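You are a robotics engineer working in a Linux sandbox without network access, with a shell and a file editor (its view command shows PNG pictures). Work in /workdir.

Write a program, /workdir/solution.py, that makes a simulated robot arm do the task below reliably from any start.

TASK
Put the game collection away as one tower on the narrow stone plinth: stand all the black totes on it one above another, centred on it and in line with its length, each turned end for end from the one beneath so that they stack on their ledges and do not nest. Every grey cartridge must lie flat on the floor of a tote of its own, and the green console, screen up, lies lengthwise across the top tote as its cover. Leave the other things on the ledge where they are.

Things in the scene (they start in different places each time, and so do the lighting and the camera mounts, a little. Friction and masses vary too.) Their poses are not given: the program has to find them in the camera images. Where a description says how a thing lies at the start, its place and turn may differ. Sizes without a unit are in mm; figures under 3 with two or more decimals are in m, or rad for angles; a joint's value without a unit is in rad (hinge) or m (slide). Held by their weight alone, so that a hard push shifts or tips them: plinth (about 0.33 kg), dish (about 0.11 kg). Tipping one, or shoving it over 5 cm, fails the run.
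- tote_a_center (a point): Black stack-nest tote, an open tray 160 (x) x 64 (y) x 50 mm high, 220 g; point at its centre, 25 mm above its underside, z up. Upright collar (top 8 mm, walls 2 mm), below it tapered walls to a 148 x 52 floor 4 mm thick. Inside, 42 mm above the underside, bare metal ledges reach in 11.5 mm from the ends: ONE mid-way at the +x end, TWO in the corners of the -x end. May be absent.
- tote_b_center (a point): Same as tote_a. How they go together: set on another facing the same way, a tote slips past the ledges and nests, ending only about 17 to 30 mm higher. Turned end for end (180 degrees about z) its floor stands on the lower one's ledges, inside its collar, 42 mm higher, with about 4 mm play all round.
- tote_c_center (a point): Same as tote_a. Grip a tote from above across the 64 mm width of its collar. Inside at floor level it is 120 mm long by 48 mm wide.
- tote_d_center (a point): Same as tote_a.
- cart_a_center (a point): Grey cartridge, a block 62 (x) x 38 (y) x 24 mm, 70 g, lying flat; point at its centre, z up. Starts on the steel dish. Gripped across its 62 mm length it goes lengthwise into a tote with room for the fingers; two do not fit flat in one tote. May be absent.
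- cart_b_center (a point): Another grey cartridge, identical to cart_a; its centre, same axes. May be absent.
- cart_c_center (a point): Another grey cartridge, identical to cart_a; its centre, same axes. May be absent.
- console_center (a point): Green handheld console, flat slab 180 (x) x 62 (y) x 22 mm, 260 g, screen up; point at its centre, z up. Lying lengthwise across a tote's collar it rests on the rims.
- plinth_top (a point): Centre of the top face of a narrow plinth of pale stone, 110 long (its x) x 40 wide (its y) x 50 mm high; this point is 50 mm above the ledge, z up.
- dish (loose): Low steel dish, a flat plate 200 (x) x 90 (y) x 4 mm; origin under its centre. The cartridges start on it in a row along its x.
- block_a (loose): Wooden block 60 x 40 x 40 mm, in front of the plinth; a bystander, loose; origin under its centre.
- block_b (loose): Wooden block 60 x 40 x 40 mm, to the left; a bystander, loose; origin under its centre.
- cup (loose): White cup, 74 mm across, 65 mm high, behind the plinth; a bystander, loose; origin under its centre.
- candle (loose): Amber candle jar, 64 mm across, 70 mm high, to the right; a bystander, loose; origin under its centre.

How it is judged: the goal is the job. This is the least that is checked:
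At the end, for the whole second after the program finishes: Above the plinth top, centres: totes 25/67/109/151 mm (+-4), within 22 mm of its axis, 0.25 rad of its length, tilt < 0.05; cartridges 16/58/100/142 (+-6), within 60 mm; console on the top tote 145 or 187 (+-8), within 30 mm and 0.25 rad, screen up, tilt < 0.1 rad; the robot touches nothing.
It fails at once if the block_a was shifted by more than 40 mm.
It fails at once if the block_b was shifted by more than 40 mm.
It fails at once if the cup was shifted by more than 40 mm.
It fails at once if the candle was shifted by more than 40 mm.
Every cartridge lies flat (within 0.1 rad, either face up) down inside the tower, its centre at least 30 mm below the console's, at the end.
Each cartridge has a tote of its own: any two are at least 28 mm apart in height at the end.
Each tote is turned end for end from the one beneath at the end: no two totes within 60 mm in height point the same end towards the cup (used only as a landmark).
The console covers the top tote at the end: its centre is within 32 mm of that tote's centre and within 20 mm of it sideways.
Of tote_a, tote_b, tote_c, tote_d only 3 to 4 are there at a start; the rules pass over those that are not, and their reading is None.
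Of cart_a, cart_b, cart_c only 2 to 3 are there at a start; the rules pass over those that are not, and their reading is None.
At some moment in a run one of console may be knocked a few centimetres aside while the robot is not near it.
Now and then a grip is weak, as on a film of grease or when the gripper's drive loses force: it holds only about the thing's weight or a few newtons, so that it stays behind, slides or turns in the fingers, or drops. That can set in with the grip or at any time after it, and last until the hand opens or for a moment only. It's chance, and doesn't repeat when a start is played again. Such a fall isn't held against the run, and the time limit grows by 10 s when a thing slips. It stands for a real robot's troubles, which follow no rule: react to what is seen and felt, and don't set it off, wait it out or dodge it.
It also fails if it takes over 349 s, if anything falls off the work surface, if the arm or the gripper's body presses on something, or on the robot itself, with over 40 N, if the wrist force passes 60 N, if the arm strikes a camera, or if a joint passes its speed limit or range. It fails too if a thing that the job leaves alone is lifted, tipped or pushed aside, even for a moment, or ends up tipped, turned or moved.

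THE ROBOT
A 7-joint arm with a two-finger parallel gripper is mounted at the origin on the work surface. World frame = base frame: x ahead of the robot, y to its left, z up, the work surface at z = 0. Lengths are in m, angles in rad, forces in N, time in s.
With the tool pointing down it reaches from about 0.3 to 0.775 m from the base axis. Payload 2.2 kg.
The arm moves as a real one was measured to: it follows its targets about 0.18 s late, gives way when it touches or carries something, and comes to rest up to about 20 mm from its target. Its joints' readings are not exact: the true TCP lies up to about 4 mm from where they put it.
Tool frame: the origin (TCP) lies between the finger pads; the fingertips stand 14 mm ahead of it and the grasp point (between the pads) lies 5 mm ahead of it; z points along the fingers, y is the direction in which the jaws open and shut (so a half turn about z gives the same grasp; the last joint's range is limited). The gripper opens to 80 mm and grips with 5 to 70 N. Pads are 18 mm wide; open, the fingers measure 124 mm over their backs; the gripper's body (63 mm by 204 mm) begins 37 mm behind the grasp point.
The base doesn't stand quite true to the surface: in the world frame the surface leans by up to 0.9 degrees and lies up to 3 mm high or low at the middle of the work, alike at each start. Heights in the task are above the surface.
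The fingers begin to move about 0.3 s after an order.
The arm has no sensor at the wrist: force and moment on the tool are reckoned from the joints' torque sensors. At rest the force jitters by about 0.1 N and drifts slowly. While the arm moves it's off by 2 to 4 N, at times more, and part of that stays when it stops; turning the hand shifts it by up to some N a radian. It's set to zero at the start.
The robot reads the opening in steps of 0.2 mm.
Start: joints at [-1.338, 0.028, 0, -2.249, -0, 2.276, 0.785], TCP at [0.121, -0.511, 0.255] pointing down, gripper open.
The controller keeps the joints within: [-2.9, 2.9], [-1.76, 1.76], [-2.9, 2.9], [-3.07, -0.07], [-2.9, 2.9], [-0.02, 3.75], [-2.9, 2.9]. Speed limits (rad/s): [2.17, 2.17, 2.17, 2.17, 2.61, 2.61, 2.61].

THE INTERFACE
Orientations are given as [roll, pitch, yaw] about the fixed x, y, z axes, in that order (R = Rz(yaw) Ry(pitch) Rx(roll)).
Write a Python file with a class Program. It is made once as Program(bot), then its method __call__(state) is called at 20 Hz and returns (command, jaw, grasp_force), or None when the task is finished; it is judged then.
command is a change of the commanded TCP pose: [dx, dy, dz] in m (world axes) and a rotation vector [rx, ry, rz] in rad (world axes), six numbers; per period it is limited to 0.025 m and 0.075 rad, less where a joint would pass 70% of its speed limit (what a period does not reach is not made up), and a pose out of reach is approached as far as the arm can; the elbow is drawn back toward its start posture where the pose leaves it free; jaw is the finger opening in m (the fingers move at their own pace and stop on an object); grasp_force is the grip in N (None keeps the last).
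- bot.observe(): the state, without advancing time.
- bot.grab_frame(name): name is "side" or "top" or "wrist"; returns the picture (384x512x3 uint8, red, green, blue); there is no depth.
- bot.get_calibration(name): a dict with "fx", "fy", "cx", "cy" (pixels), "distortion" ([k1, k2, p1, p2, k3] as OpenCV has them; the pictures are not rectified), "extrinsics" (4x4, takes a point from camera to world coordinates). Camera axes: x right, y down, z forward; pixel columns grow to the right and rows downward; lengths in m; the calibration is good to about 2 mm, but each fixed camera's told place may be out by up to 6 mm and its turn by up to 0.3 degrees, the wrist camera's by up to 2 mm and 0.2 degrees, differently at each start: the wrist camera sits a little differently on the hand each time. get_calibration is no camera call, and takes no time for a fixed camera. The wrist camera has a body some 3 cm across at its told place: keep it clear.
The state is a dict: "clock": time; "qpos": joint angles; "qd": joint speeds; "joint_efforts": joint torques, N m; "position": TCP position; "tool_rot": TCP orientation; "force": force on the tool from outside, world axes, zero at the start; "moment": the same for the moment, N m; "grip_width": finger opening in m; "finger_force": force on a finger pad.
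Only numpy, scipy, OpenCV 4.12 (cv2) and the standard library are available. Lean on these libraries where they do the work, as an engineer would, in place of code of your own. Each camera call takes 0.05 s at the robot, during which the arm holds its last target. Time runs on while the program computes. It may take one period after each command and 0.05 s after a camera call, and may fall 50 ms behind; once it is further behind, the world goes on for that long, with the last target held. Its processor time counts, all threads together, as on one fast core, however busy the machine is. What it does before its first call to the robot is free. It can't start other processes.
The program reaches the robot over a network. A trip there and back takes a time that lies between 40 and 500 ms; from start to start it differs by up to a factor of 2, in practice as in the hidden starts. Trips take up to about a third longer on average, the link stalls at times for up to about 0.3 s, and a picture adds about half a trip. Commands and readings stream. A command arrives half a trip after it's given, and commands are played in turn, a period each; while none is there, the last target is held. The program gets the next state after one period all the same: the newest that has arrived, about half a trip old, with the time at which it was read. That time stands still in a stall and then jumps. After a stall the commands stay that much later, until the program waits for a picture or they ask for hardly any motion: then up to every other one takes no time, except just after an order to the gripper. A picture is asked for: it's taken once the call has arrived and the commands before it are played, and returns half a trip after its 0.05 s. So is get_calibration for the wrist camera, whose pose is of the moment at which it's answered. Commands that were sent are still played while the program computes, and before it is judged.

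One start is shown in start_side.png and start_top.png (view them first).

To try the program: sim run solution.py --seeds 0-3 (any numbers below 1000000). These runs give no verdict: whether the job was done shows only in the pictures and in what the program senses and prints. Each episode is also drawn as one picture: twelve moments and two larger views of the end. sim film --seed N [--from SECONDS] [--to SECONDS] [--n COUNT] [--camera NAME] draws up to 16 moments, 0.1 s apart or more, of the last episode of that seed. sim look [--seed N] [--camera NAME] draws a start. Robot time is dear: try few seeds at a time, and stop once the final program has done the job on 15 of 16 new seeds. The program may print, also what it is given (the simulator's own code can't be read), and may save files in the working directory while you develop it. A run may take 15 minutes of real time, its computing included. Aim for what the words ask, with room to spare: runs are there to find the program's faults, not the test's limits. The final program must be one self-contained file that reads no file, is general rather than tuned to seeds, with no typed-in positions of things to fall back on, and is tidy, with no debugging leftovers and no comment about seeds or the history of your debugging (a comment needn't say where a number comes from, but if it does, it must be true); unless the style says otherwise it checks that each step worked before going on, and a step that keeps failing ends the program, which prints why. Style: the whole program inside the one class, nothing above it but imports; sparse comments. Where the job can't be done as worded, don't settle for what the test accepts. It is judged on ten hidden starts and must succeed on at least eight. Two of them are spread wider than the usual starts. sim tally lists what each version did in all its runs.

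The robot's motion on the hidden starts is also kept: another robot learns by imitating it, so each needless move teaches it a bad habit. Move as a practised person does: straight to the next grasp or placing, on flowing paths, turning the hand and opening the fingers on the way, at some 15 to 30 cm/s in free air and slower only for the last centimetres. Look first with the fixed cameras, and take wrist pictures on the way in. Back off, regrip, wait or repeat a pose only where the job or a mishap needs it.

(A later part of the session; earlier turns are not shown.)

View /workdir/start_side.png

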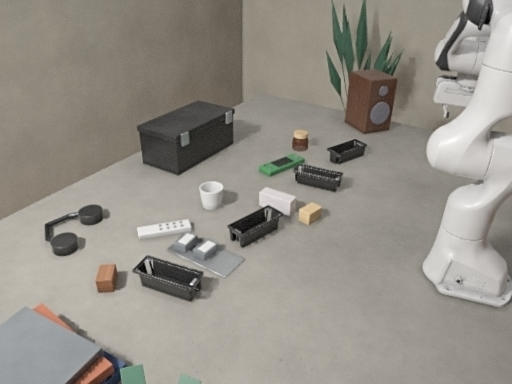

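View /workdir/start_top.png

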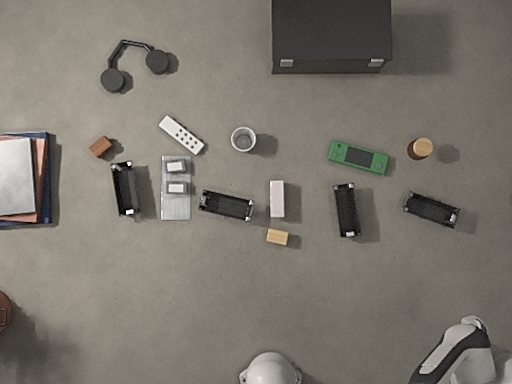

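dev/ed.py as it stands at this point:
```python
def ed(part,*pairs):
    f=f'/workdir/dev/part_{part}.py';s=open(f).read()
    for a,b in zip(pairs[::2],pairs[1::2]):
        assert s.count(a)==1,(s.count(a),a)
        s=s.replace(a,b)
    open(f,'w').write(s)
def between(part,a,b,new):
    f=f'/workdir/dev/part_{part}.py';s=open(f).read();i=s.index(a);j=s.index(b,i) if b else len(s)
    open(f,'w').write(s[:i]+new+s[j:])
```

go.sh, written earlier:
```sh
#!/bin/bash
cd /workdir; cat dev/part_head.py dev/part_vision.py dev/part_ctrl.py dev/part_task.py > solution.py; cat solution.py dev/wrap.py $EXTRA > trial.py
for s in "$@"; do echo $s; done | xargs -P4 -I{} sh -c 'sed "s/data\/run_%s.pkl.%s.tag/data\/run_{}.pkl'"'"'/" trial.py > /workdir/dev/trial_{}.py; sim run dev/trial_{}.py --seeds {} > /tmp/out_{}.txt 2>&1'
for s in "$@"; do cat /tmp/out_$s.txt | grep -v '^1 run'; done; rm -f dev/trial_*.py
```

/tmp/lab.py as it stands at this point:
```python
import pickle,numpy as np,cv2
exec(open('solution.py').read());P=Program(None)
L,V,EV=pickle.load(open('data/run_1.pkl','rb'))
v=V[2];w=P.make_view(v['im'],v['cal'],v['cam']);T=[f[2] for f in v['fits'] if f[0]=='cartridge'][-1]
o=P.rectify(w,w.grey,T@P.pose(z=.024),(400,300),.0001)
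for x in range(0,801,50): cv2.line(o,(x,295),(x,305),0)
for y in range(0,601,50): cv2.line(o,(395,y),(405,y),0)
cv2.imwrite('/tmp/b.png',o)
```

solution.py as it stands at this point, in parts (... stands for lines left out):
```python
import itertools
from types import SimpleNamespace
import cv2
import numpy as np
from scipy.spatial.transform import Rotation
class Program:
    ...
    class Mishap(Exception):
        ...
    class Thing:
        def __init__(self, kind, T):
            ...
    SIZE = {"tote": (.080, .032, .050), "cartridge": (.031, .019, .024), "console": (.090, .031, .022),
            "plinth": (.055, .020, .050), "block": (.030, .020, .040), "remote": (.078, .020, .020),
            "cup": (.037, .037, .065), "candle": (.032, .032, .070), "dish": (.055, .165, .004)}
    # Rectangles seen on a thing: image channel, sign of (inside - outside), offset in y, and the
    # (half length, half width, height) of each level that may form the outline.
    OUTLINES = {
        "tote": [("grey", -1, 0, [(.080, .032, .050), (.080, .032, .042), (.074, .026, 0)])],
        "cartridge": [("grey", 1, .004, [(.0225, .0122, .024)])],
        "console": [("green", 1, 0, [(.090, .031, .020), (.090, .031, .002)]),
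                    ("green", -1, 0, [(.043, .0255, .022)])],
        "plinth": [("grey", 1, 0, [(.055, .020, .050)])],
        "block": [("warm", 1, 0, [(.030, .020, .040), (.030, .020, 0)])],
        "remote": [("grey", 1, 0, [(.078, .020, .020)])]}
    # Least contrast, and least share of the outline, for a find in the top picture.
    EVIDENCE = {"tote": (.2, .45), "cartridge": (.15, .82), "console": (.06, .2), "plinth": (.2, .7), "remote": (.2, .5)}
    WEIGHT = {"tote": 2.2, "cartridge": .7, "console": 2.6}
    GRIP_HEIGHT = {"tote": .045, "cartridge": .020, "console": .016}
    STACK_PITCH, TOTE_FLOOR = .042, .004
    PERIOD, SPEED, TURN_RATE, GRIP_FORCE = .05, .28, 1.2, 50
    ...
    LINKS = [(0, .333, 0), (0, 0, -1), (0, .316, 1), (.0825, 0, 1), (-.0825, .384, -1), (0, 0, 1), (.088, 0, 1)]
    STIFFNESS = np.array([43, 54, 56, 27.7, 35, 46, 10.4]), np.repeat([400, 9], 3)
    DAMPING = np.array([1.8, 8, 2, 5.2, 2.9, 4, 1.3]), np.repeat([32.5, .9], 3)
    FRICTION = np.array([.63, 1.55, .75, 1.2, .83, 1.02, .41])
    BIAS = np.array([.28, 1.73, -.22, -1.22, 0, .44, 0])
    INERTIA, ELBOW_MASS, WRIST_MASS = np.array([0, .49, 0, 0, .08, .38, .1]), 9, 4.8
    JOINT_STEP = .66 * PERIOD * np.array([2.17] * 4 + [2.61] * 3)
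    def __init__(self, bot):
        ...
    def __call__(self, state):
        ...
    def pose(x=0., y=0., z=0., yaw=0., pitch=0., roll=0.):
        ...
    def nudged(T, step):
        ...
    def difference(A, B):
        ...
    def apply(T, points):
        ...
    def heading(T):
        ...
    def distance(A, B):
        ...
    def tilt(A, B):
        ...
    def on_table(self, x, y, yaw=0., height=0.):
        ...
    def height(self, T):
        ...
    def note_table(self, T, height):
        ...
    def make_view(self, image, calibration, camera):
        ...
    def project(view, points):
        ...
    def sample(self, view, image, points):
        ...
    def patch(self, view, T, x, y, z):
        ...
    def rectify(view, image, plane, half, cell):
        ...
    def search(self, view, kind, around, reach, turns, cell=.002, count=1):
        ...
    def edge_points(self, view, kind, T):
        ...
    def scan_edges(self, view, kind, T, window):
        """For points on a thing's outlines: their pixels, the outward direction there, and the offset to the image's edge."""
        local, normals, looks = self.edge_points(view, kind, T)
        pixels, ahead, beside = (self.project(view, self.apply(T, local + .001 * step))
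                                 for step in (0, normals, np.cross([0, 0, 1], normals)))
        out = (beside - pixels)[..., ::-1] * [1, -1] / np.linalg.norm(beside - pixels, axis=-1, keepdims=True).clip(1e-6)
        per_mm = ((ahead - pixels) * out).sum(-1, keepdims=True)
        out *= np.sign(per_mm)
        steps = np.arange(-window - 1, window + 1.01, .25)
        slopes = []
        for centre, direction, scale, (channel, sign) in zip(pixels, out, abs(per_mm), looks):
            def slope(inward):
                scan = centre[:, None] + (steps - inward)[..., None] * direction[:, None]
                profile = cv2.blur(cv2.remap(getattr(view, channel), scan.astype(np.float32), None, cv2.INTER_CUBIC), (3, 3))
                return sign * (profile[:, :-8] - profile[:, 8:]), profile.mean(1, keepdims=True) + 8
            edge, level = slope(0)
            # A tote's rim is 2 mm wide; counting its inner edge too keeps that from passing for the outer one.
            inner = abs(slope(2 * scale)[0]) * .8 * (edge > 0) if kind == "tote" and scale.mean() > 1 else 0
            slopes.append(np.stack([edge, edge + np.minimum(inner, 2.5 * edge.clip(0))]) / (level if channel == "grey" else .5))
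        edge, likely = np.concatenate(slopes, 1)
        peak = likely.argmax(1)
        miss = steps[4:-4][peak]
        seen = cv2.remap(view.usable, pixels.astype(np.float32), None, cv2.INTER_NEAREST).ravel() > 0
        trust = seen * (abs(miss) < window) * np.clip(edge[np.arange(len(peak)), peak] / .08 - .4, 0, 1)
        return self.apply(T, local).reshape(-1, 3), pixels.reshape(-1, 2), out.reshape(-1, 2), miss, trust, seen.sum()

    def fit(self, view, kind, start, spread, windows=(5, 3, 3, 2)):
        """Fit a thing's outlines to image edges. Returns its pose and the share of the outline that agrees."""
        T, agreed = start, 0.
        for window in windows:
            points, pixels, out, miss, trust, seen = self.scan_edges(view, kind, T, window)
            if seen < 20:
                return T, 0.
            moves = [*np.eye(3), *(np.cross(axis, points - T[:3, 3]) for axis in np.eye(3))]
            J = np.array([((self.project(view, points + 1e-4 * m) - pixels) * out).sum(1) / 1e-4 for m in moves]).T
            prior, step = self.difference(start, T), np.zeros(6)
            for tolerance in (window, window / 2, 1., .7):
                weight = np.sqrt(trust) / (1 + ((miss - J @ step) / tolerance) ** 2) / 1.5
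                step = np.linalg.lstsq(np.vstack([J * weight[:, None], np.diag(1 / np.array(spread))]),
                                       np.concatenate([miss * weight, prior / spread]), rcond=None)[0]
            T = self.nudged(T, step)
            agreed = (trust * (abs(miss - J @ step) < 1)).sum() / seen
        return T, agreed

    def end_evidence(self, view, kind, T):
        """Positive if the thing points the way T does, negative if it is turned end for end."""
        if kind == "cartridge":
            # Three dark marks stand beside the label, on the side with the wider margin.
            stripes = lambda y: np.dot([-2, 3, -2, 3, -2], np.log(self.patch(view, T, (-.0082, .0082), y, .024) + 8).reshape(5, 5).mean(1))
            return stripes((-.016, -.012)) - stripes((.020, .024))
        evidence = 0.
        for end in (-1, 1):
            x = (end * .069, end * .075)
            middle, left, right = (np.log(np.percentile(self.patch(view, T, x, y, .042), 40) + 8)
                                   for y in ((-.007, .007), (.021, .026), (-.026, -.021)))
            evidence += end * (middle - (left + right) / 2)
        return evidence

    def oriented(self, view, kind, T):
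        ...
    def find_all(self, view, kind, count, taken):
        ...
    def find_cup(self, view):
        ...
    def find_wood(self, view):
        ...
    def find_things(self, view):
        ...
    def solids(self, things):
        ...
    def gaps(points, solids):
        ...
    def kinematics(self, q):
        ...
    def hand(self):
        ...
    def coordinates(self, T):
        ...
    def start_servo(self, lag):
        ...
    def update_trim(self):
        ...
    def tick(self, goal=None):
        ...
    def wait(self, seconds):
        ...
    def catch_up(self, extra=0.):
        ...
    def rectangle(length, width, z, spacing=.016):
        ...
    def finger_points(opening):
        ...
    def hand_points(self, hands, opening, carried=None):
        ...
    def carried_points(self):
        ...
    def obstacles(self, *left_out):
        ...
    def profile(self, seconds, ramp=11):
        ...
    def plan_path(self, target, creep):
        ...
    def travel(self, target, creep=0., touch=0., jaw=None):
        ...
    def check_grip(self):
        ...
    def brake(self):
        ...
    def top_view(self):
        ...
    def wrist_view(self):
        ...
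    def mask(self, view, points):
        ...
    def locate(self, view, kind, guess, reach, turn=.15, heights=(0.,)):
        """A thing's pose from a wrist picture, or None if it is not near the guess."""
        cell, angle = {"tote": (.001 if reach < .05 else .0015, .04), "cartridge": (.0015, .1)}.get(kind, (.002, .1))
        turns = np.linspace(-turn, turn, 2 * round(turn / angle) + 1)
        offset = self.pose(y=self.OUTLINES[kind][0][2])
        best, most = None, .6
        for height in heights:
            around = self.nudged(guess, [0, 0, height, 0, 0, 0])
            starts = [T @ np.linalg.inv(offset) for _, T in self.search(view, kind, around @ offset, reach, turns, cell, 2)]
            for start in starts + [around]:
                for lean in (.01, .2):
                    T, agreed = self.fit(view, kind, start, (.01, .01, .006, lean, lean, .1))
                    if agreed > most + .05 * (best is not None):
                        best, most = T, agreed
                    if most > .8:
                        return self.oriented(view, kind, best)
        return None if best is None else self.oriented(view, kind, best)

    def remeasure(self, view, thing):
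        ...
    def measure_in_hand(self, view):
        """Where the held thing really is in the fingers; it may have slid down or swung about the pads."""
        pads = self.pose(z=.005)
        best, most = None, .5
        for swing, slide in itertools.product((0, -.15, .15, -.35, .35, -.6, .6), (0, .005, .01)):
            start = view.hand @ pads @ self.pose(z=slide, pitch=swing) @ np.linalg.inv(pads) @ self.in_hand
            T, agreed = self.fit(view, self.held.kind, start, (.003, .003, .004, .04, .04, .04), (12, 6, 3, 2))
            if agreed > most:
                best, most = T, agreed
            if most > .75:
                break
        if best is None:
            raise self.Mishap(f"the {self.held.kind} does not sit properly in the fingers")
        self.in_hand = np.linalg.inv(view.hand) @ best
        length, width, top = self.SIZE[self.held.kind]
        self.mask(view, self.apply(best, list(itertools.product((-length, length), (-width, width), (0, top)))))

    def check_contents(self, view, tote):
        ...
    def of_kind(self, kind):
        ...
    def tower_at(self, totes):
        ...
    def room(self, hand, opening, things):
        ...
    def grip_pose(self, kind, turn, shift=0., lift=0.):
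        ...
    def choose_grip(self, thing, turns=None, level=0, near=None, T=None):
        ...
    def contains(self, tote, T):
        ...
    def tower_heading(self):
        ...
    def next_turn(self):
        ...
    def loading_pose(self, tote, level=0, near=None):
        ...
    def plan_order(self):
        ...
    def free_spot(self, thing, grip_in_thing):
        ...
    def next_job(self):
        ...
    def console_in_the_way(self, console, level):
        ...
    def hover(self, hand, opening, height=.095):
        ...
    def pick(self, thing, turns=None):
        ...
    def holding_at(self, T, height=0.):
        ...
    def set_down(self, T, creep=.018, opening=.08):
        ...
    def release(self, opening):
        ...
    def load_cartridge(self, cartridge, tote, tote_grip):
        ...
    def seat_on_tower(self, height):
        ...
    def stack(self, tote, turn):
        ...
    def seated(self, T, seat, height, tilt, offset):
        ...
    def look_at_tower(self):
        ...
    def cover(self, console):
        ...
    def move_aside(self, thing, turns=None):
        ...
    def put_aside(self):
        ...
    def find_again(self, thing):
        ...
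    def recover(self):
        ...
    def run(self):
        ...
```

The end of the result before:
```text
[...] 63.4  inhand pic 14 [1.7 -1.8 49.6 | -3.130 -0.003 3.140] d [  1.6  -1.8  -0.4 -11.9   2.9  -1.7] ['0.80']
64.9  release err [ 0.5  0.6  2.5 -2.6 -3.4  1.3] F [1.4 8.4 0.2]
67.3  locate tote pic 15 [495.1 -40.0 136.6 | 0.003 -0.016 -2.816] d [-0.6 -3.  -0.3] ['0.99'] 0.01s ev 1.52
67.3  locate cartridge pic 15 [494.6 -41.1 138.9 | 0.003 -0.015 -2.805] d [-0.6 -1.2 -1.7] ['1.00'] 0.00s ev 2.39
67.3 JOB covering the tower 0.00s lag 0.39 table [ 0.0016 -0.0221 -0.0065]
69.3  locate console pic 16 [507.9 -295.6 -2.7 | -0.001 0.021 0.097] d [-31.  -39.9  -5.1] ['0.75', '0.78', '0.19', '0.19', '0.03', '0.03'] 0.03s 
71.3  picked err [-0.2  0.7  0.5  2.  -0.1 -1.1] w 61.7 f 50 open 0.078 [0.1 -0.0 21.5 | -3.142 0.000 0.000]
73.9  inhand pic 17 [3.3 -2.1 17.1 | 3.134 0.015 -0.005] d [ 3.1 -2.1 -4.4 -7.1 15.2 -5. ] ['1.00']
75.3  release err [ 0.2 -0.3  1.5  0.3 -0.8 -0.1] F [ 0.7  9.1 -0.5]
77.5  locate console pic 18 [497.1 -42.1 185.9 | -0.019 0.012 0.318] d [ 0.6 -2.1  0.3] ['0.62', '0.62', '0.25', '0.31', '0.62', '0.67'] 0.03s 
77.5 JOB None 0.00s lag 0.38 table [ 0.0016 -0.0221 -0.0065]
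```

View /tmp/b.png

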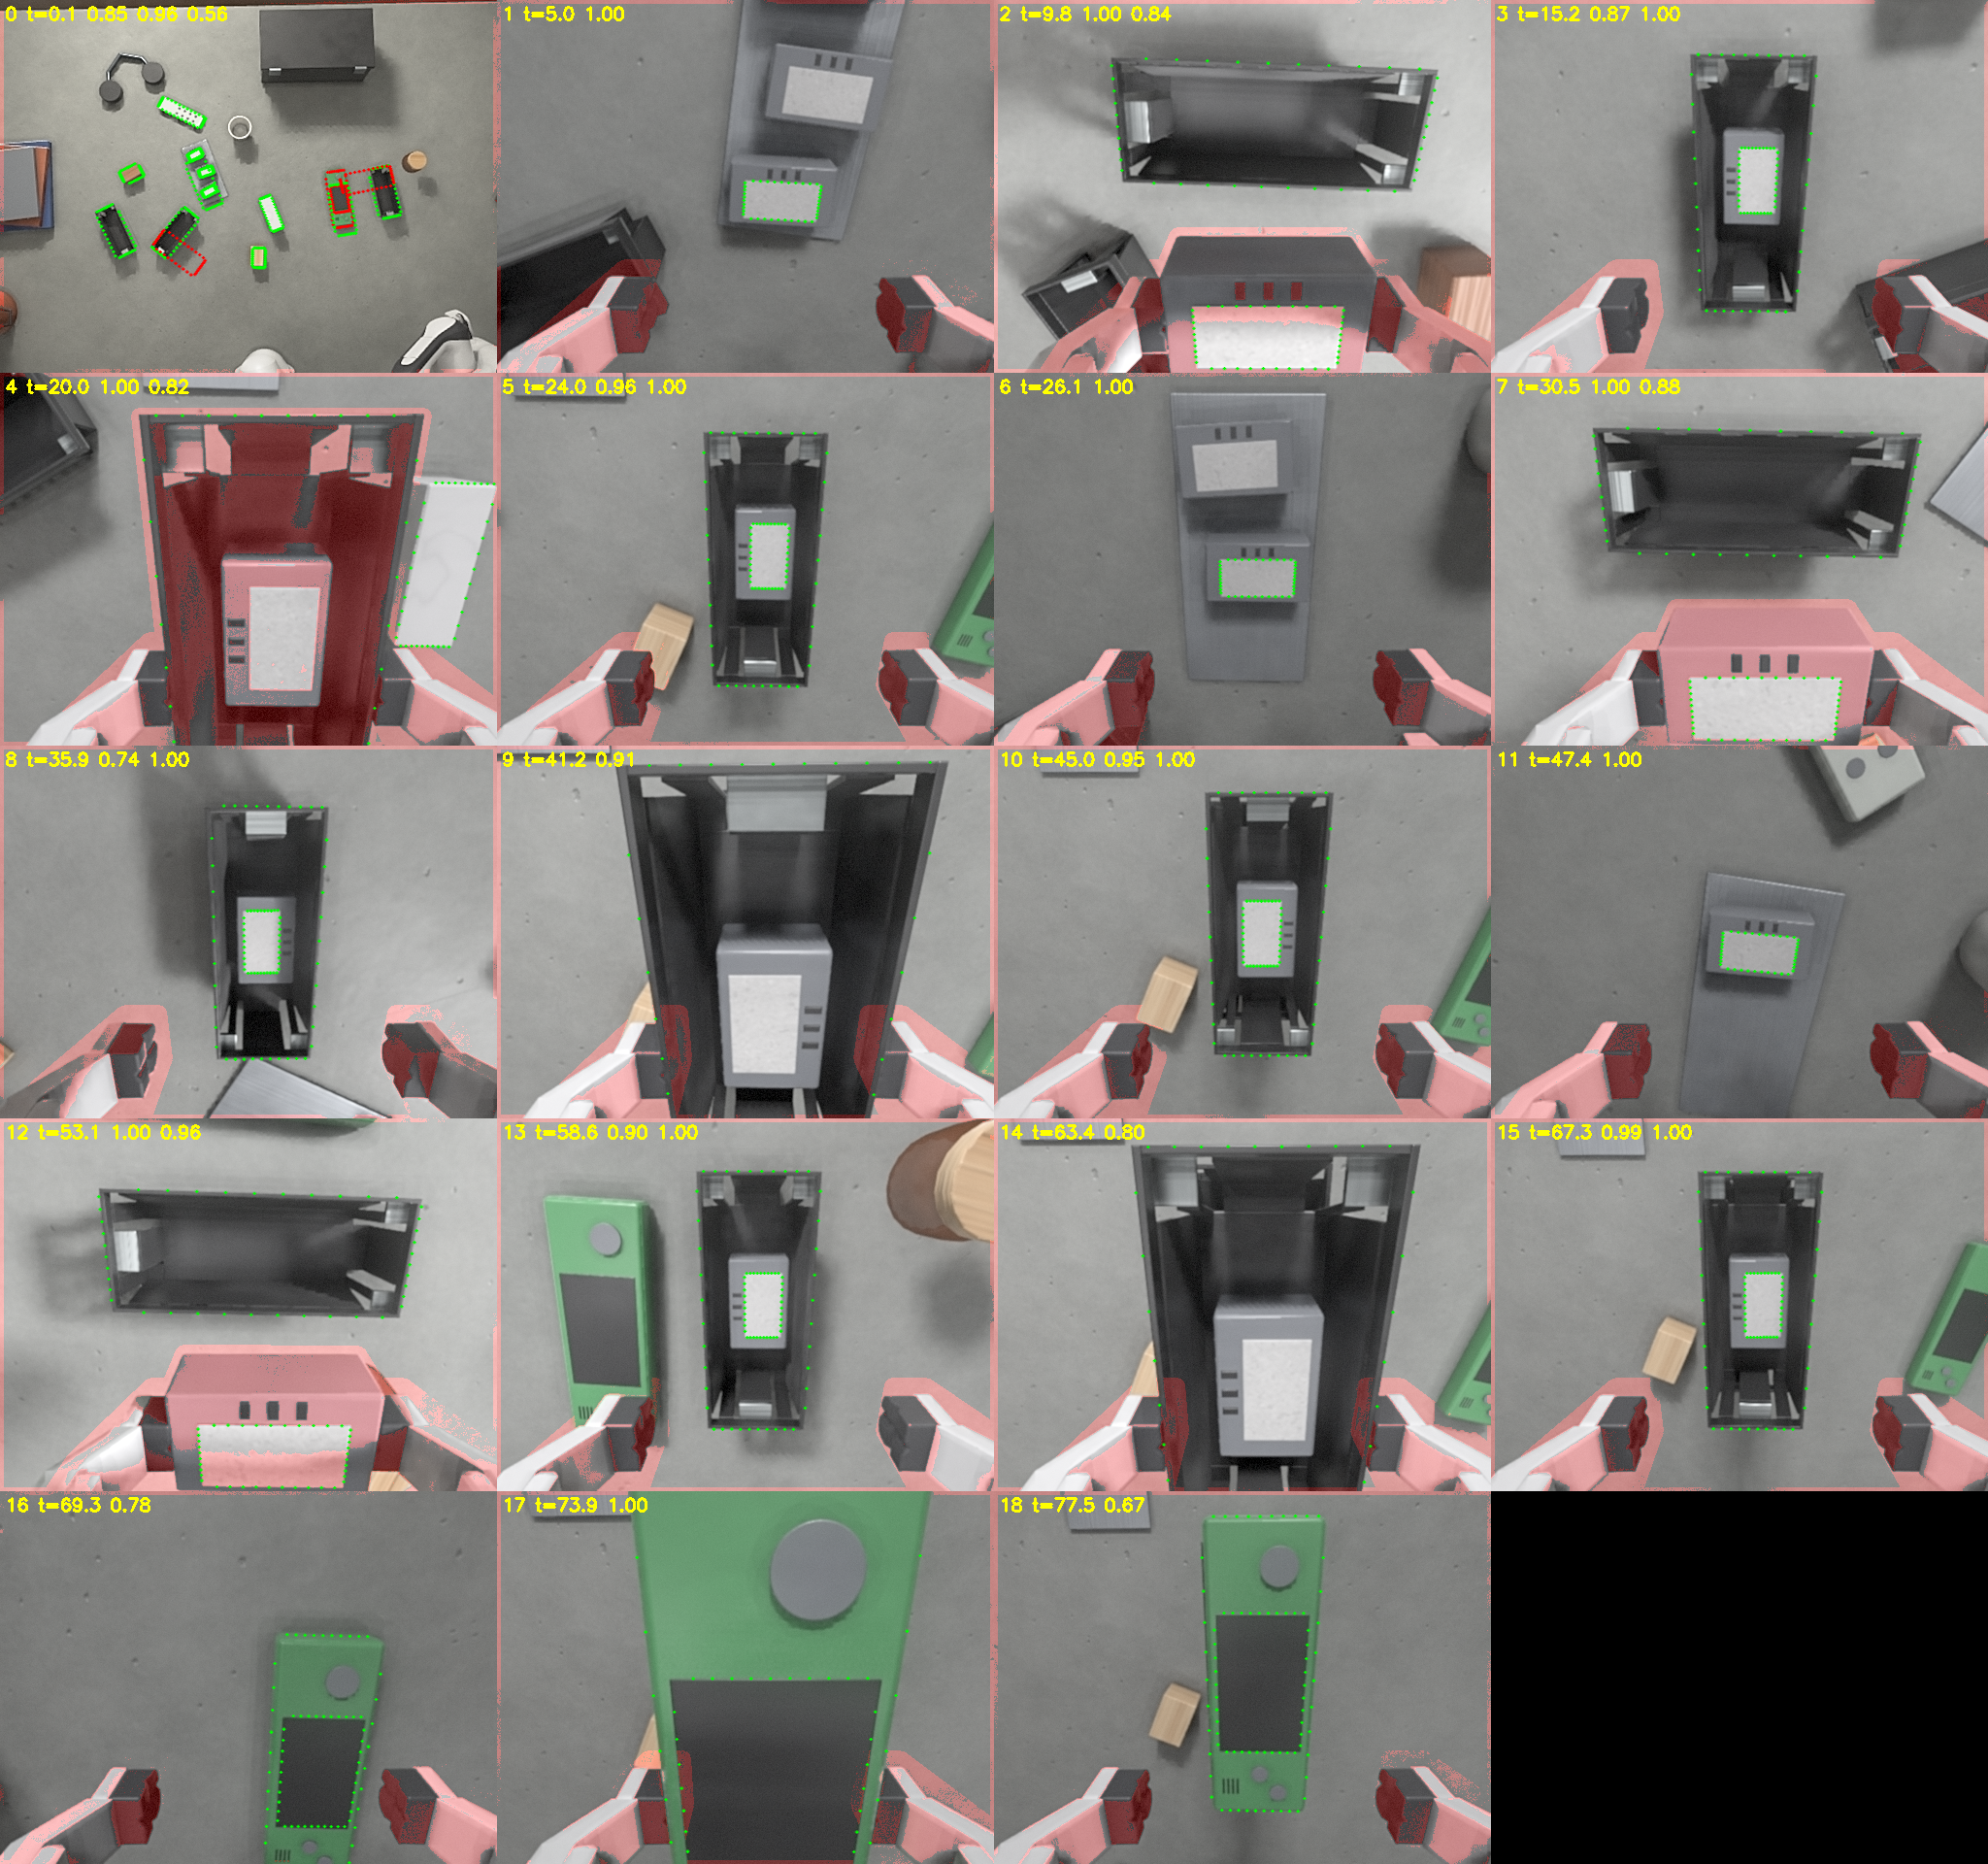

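```bash
cd /workdir/dev; python3 - <<'E'
from ed import *
ed('head','(.0225, .0122, .024)','(.0223, .0121, .024)')
between('vision','            edge, level = slope(0)','    def end_evidence','''            edge, level = slope(0)
            inner = abs(slope(rim)[0]) * (rim > 0)
            slopes.append(np.stack([edge, inner]) / (level if channel == "grey" else .5))
        edge, inner = np.concatenate(slopes, 1)
        peak = np.argmax(edge + np.minimum(.8 * inner, 2.5 * edge.clip(0)), axis=1)
        miss, edge, inner = steps[4:-4][peak], *(a[np.arange(len(peak)), peak] for a in (edge, inner))
        seen = cv2.remap(view.usable, pixels.astype(np.float32), None, cv2.INTER_NEAREST).ravel() > 0
        return SimpleNamespace(points=self.apply(T, local).reshape(-1, 3), pixels=pixels.reshape(-1, 2), out=out.reshape(-1, 2),
                               miss=miss, other=miss + rims.ravel() * (inner < .4 * edge), seen=seen.sum(),
                               trust=seen * (abs(miss) < window) * np.clip(edge / .08 - .4, 0, 1))

    def fit(self, view, kind, start, spread, windows=(5, 5, 5, 4)):
        """Fit a thing's outlines to image edges. Returns its pose and the share of the outline that agrees."""
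        T, agreed = start, 0.
        for window in windows:
            scan = self.scan_edges(view, kind, T, window)
            if scan.seen < 20:
                return T, 0.
            moves = [*np.eye(3), *(np.cross(axis, scan.points - T[:3, 3]) for axis in np.eye(3))]
            J = np.array([((self.project(view, scan.points + 1e-4 * m) - scan.pixels) * scan.out).sum(1) for m in moves]).T / 1e-4
            prior, step = self.difference(start, T), np.zeros(6)
            for tolerance in (window / 2, window / 4, 1., .7):
                miss = np.where(abs(scan.other - J @ step) < abs(scan.miss - J @ step), scan.other, scan.miss)
                weight = np.sqrt(scan.trust) / (1 + ((miss - J @ step) / tolerance) ** 2) / 1.5
                step = np.linalg.lstsq(np.vstack([J * weight[:, None], np.diag(1 / np.array(spread))]),
                                       np.concatenate([miss * weight, prior / spread]), rcond=None)[0]
            T = self.nudged(T, step)
            agreed = (scan.trust * (abs(miss - J @ step) < 1)).sum() / scan.seen
        return T, agreed

''')
ed('vision','''        slopes = []
        for centre, direction, scale, (channel, sign) in zip(pixels, out, abs(per_mm), looks):''','''        # A tote's rim is 2 mm wide: a pair of edges marks its outside, while a lone edge may be either.
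        rims = 2 * abs(per_mm) * (kind == "tote" and abs(per_mm).mean() > 1)
        slopes = []
        for centre, direction, rim, (channel, sign) in zip(pixels, out, rims, looks):''','windows=(5, 5, 5, 4)','windows')
ed('task','''                for lean in (.01, .2):
                    T, agreed = self.fit(view, kind, start, (.01, .01, .006, lean, lean, .1))
                    if agreed > most + .05 * (best is not None):
''','''                for lean in (.01, .2):
                    T, agreed = self.fit(view, kind, start, (.01, .01, .006, lean, lean, .1), windows)
                    if agreed > most + (.15 if lean > .1 else .03) * (best is not None):
''','''        best, most = None, .6
''','''        windows = (5, 5, 5) if kind == "tote" else (5, 3, 3, 2)
        best, most = None, .6
''','(.003, .003, .004, .04, .04, .04), (12, 6, 3, 2))','(.003, .003, .004, .04, .08, .04), (16, 12, 6, 3))')
E
cat > extra_rel.py <<'E'
Mid=Program
class Program(Mid):
    def release(s,o):
        th=s.held; ih=s.in_hand
        if th.kind=='tote':
            v=yield from s.wrist_view(); T,a=s.fit(v,'tote',v.hand@ih,(.003,.003,.004,.04,.04,.04),(8,6,3)); s.say('  X before',s.fmt(T),'%.2f'%a)
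        yield from super().release(o)
        if th.kind=='tote':
          for h in (0,.04):
            yield from s.travel(s.nudged(s.pose(*s.goal),[0,0,h,0,0,0])); yield from s.catch_up(.2)
            v=yield from s.wrist_view(); T,a=s.fit(v,'tote',th.T,(.003,.003,.004,.01,.01,.04),(8,6,3)); s.say('  X after',h,s.fmt(T),'%.2f'%a)
E
cd ..; cat > /tmp/lab.py <<'E'
import pickle,numpy as np,cv2
exec(open('solution.py').read());P=Program(None)
L,V,EV=pickle.load(open('data/run_1.pkl','rb'))
out=[]
for i in (18,17):
  v=V[i];w=P.make_view(v['im'],v['cal'],v['cam']);T=max([f for f in v['fits'] if f[0]=='console'],key=lambda f:f[3])[2]
  for o in (P.rectify(w,w.grey,T@P.pose(z=.022),(950,360),.0001),P.rectify(w,w.green*400+60,T@P.pose(z=.022),(950,360),.0001))[:2 if i==18 else 1]:
    for x in range(0,1901,50): cv2.line(o,(x,355),(x,365),0)
    for y in range(10,721,50): cv2.line(o,(945,y),(955,y),0)
    out.append(o)
cv2.imwrite('/tmp/c.png',np.vstack(out).clip(0,255).astype(np.uint8))
E
python3 /tmp/lab.py; EXTRA=dev/extra_rel.py dev/go.sh 2 5; python3 dev/show.py 2;python3 dev/show.py 5
```

View /tmp/c.png

```text
seed 2: ran (27.14 s, 0.59 s of it while the program computed)
  peaks (forces smoothed over 0.04 s; joint_speed as a share of its limit): {'wrist_N': 6.14, 'joint_speed': 0.51}
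  printed:
    While stacking a tote: a cartridge does not lie flat in its tote.
seed 2 drawn, picture: /workdir/pics/film_72_2.png
seed 5: ran (16.08 s, 0.57 s of it while the program computed)
  peaks (forces smoothed over 0.04 s; joint_speed as a share of its limit): {'wrist_N': 11.04, 'joint_speed': 0.47}
  printed:
    While moving the console clear: a console is not where it was expected.
seed 5 drawn, picture: /workdir/pics/film_73_5.png
1.0 JOB loading a cartridge 0.03s lag 0.27 table [0. 0. 0.]
3.9  locate cartridge pic 1 [592.3 -272.2 4.0 | 0.003 -0.000 2.076] d [-8.1 -3.3 -0. ] ['1.00'] 0.00s ev 2.98
5.9  picked err [ 0.9 -0.2 -1.2 -1.8 -0.3  1.3] w 61.7 f 50 open 0.078 [-0.7 -0.0 23.8 | 3.142 0.000 -1.571]
8.3  inhand pic 2 [0.6 -0.8 21.6 | -3.112 -0.006 -1.575] d [  1.3  -0.8  -2.2  -5.7 -29.5  -3.9] ['1.00']
8.3  locate tote pic 2 [364.0 -351.0 2.7 | -0.002 0.001 -1.678] d [1.7 1.8 2.8] ['0.82'] 0.01s ev 2.94
10.3  release err [ 0.9 -0.6  3.6  0.2 -0.7  1. ] F [-1.2  1.1  0.5]
10.9 JOB stacking a tote 0.02s lag 0.32 table [ 0.0001 -0.0079 -0.0035]
13.5  locate tote pic 3 [366.0 -348.9 3.1 | -0.012 -0.029 -1.677] d [2.  2.1 0.3] ['0.71', '0.93'] 0.02s ev 3.26
13.5  locate cartridge pic 3 [366.2 -354.1 7.7 | 0.012 0.029 1.464] d [ 0.1 -5.3  0.6] ['1.00'] 0.01s ev 1.98
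15.4  picked err [ 0.8  0.3  0.6  1.3 -0.4 -1.7] w 63.6 f 50 open 0.08 [0.4 -0.0 50.6 | -3.142 0.000 0.000]
17.9  inhand pic 4 [-6.3 -2.2 56.7 | -3.134 -0.075 -0.007] d [ -6.8  -2.2   6.1   6.9 -74.6  -7.1] ['0.30', '0.40', '0.37', '0.47', '0.28', '0.81']
20.2   X before [479.3 32.4 48.5 | -0.004 0.005 -0.336] 0.75
20.2  release err [-0.7 -1.3  3.4  3.4  2.6  7.5] F [-2.   2.3  0.6]
22.2   X after 0 [479.8 30.1 48.5 | -0.004 0.005 -0.346] 0.91
23.9   X after 0.04 [479.5 28.8 51.1 | -0.003 0.006 -0.346] 0.95
25.2  locate tote pic 8 [479.1 25.9 50.6 | -0.007 0.006 -0.352] d [ 0.2 -5.6  3.3] ['0.86'] 0.02s ev 3.16
25.2  locate cartridge pic 8 [490.1 19.5 65.4 | 0.045 0.139 2.807] d [11.  -6.4 10.8] ['0.41', '0.56', '0.40', '0.37', '0.50', '0.50', '0.39', '0.72', '0.05', '0.05', '0.51', '0.51'] 0.05s ev 2.53
25.2 MISHAP w 79.9 f 0 [482.2 29.9 198.5 | -3.141 0.000 -0.353]
1.0 JOB loading a cartridge 0.04s lag 0.41 table [0. 0. 0.]
4.2  locate cartridge pic 1 [616.8 -228.9 3.5 | 0.001 0.000 1.262] d [ 2.9 -4.6 -0.5] ['1.00'] 0.00s ev 3.43
6.2  picked err [ 0.8 -0.2 -1.7 -3.2 -0.3 -2. ] w 61.7 f 50 open 0.078 [-0.8 -0.0 23.3 | 3.142 0.000 -1.571]
9.3  inhand pic 2 [-1.3 -0.3 21.8 | 3.137 -0.009 -1.569] d [-0.4 -0.3 -1.5 -9.3  4.8  2.1] ['1.00']
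9.3  locate tote pic 2 [384.8 220.7 0.9 | -0.000 0.001 -1.055] d [-6.8  0.2  0.8] ['0.84'] 0.02s ev 3.57
11.3  release err [ 1.4 -0.   1.8 -0.5 -0.8 -0.5] F [-0.2 -5.6  0.7]
11.8 JOB moving the console clear 0.06s lag 0.33 table [ 0.0002 -0.0012  0.0022]
14.2  locate console pic 3 None d None ['0.46', '0.48', '0.20', '0.24', '0.44', '0.58'] 0.04s 
14.2 MISHAP w 78.1 f 0 [628.8 246.1 115.2 | 3.140 0.001 0.622]
```

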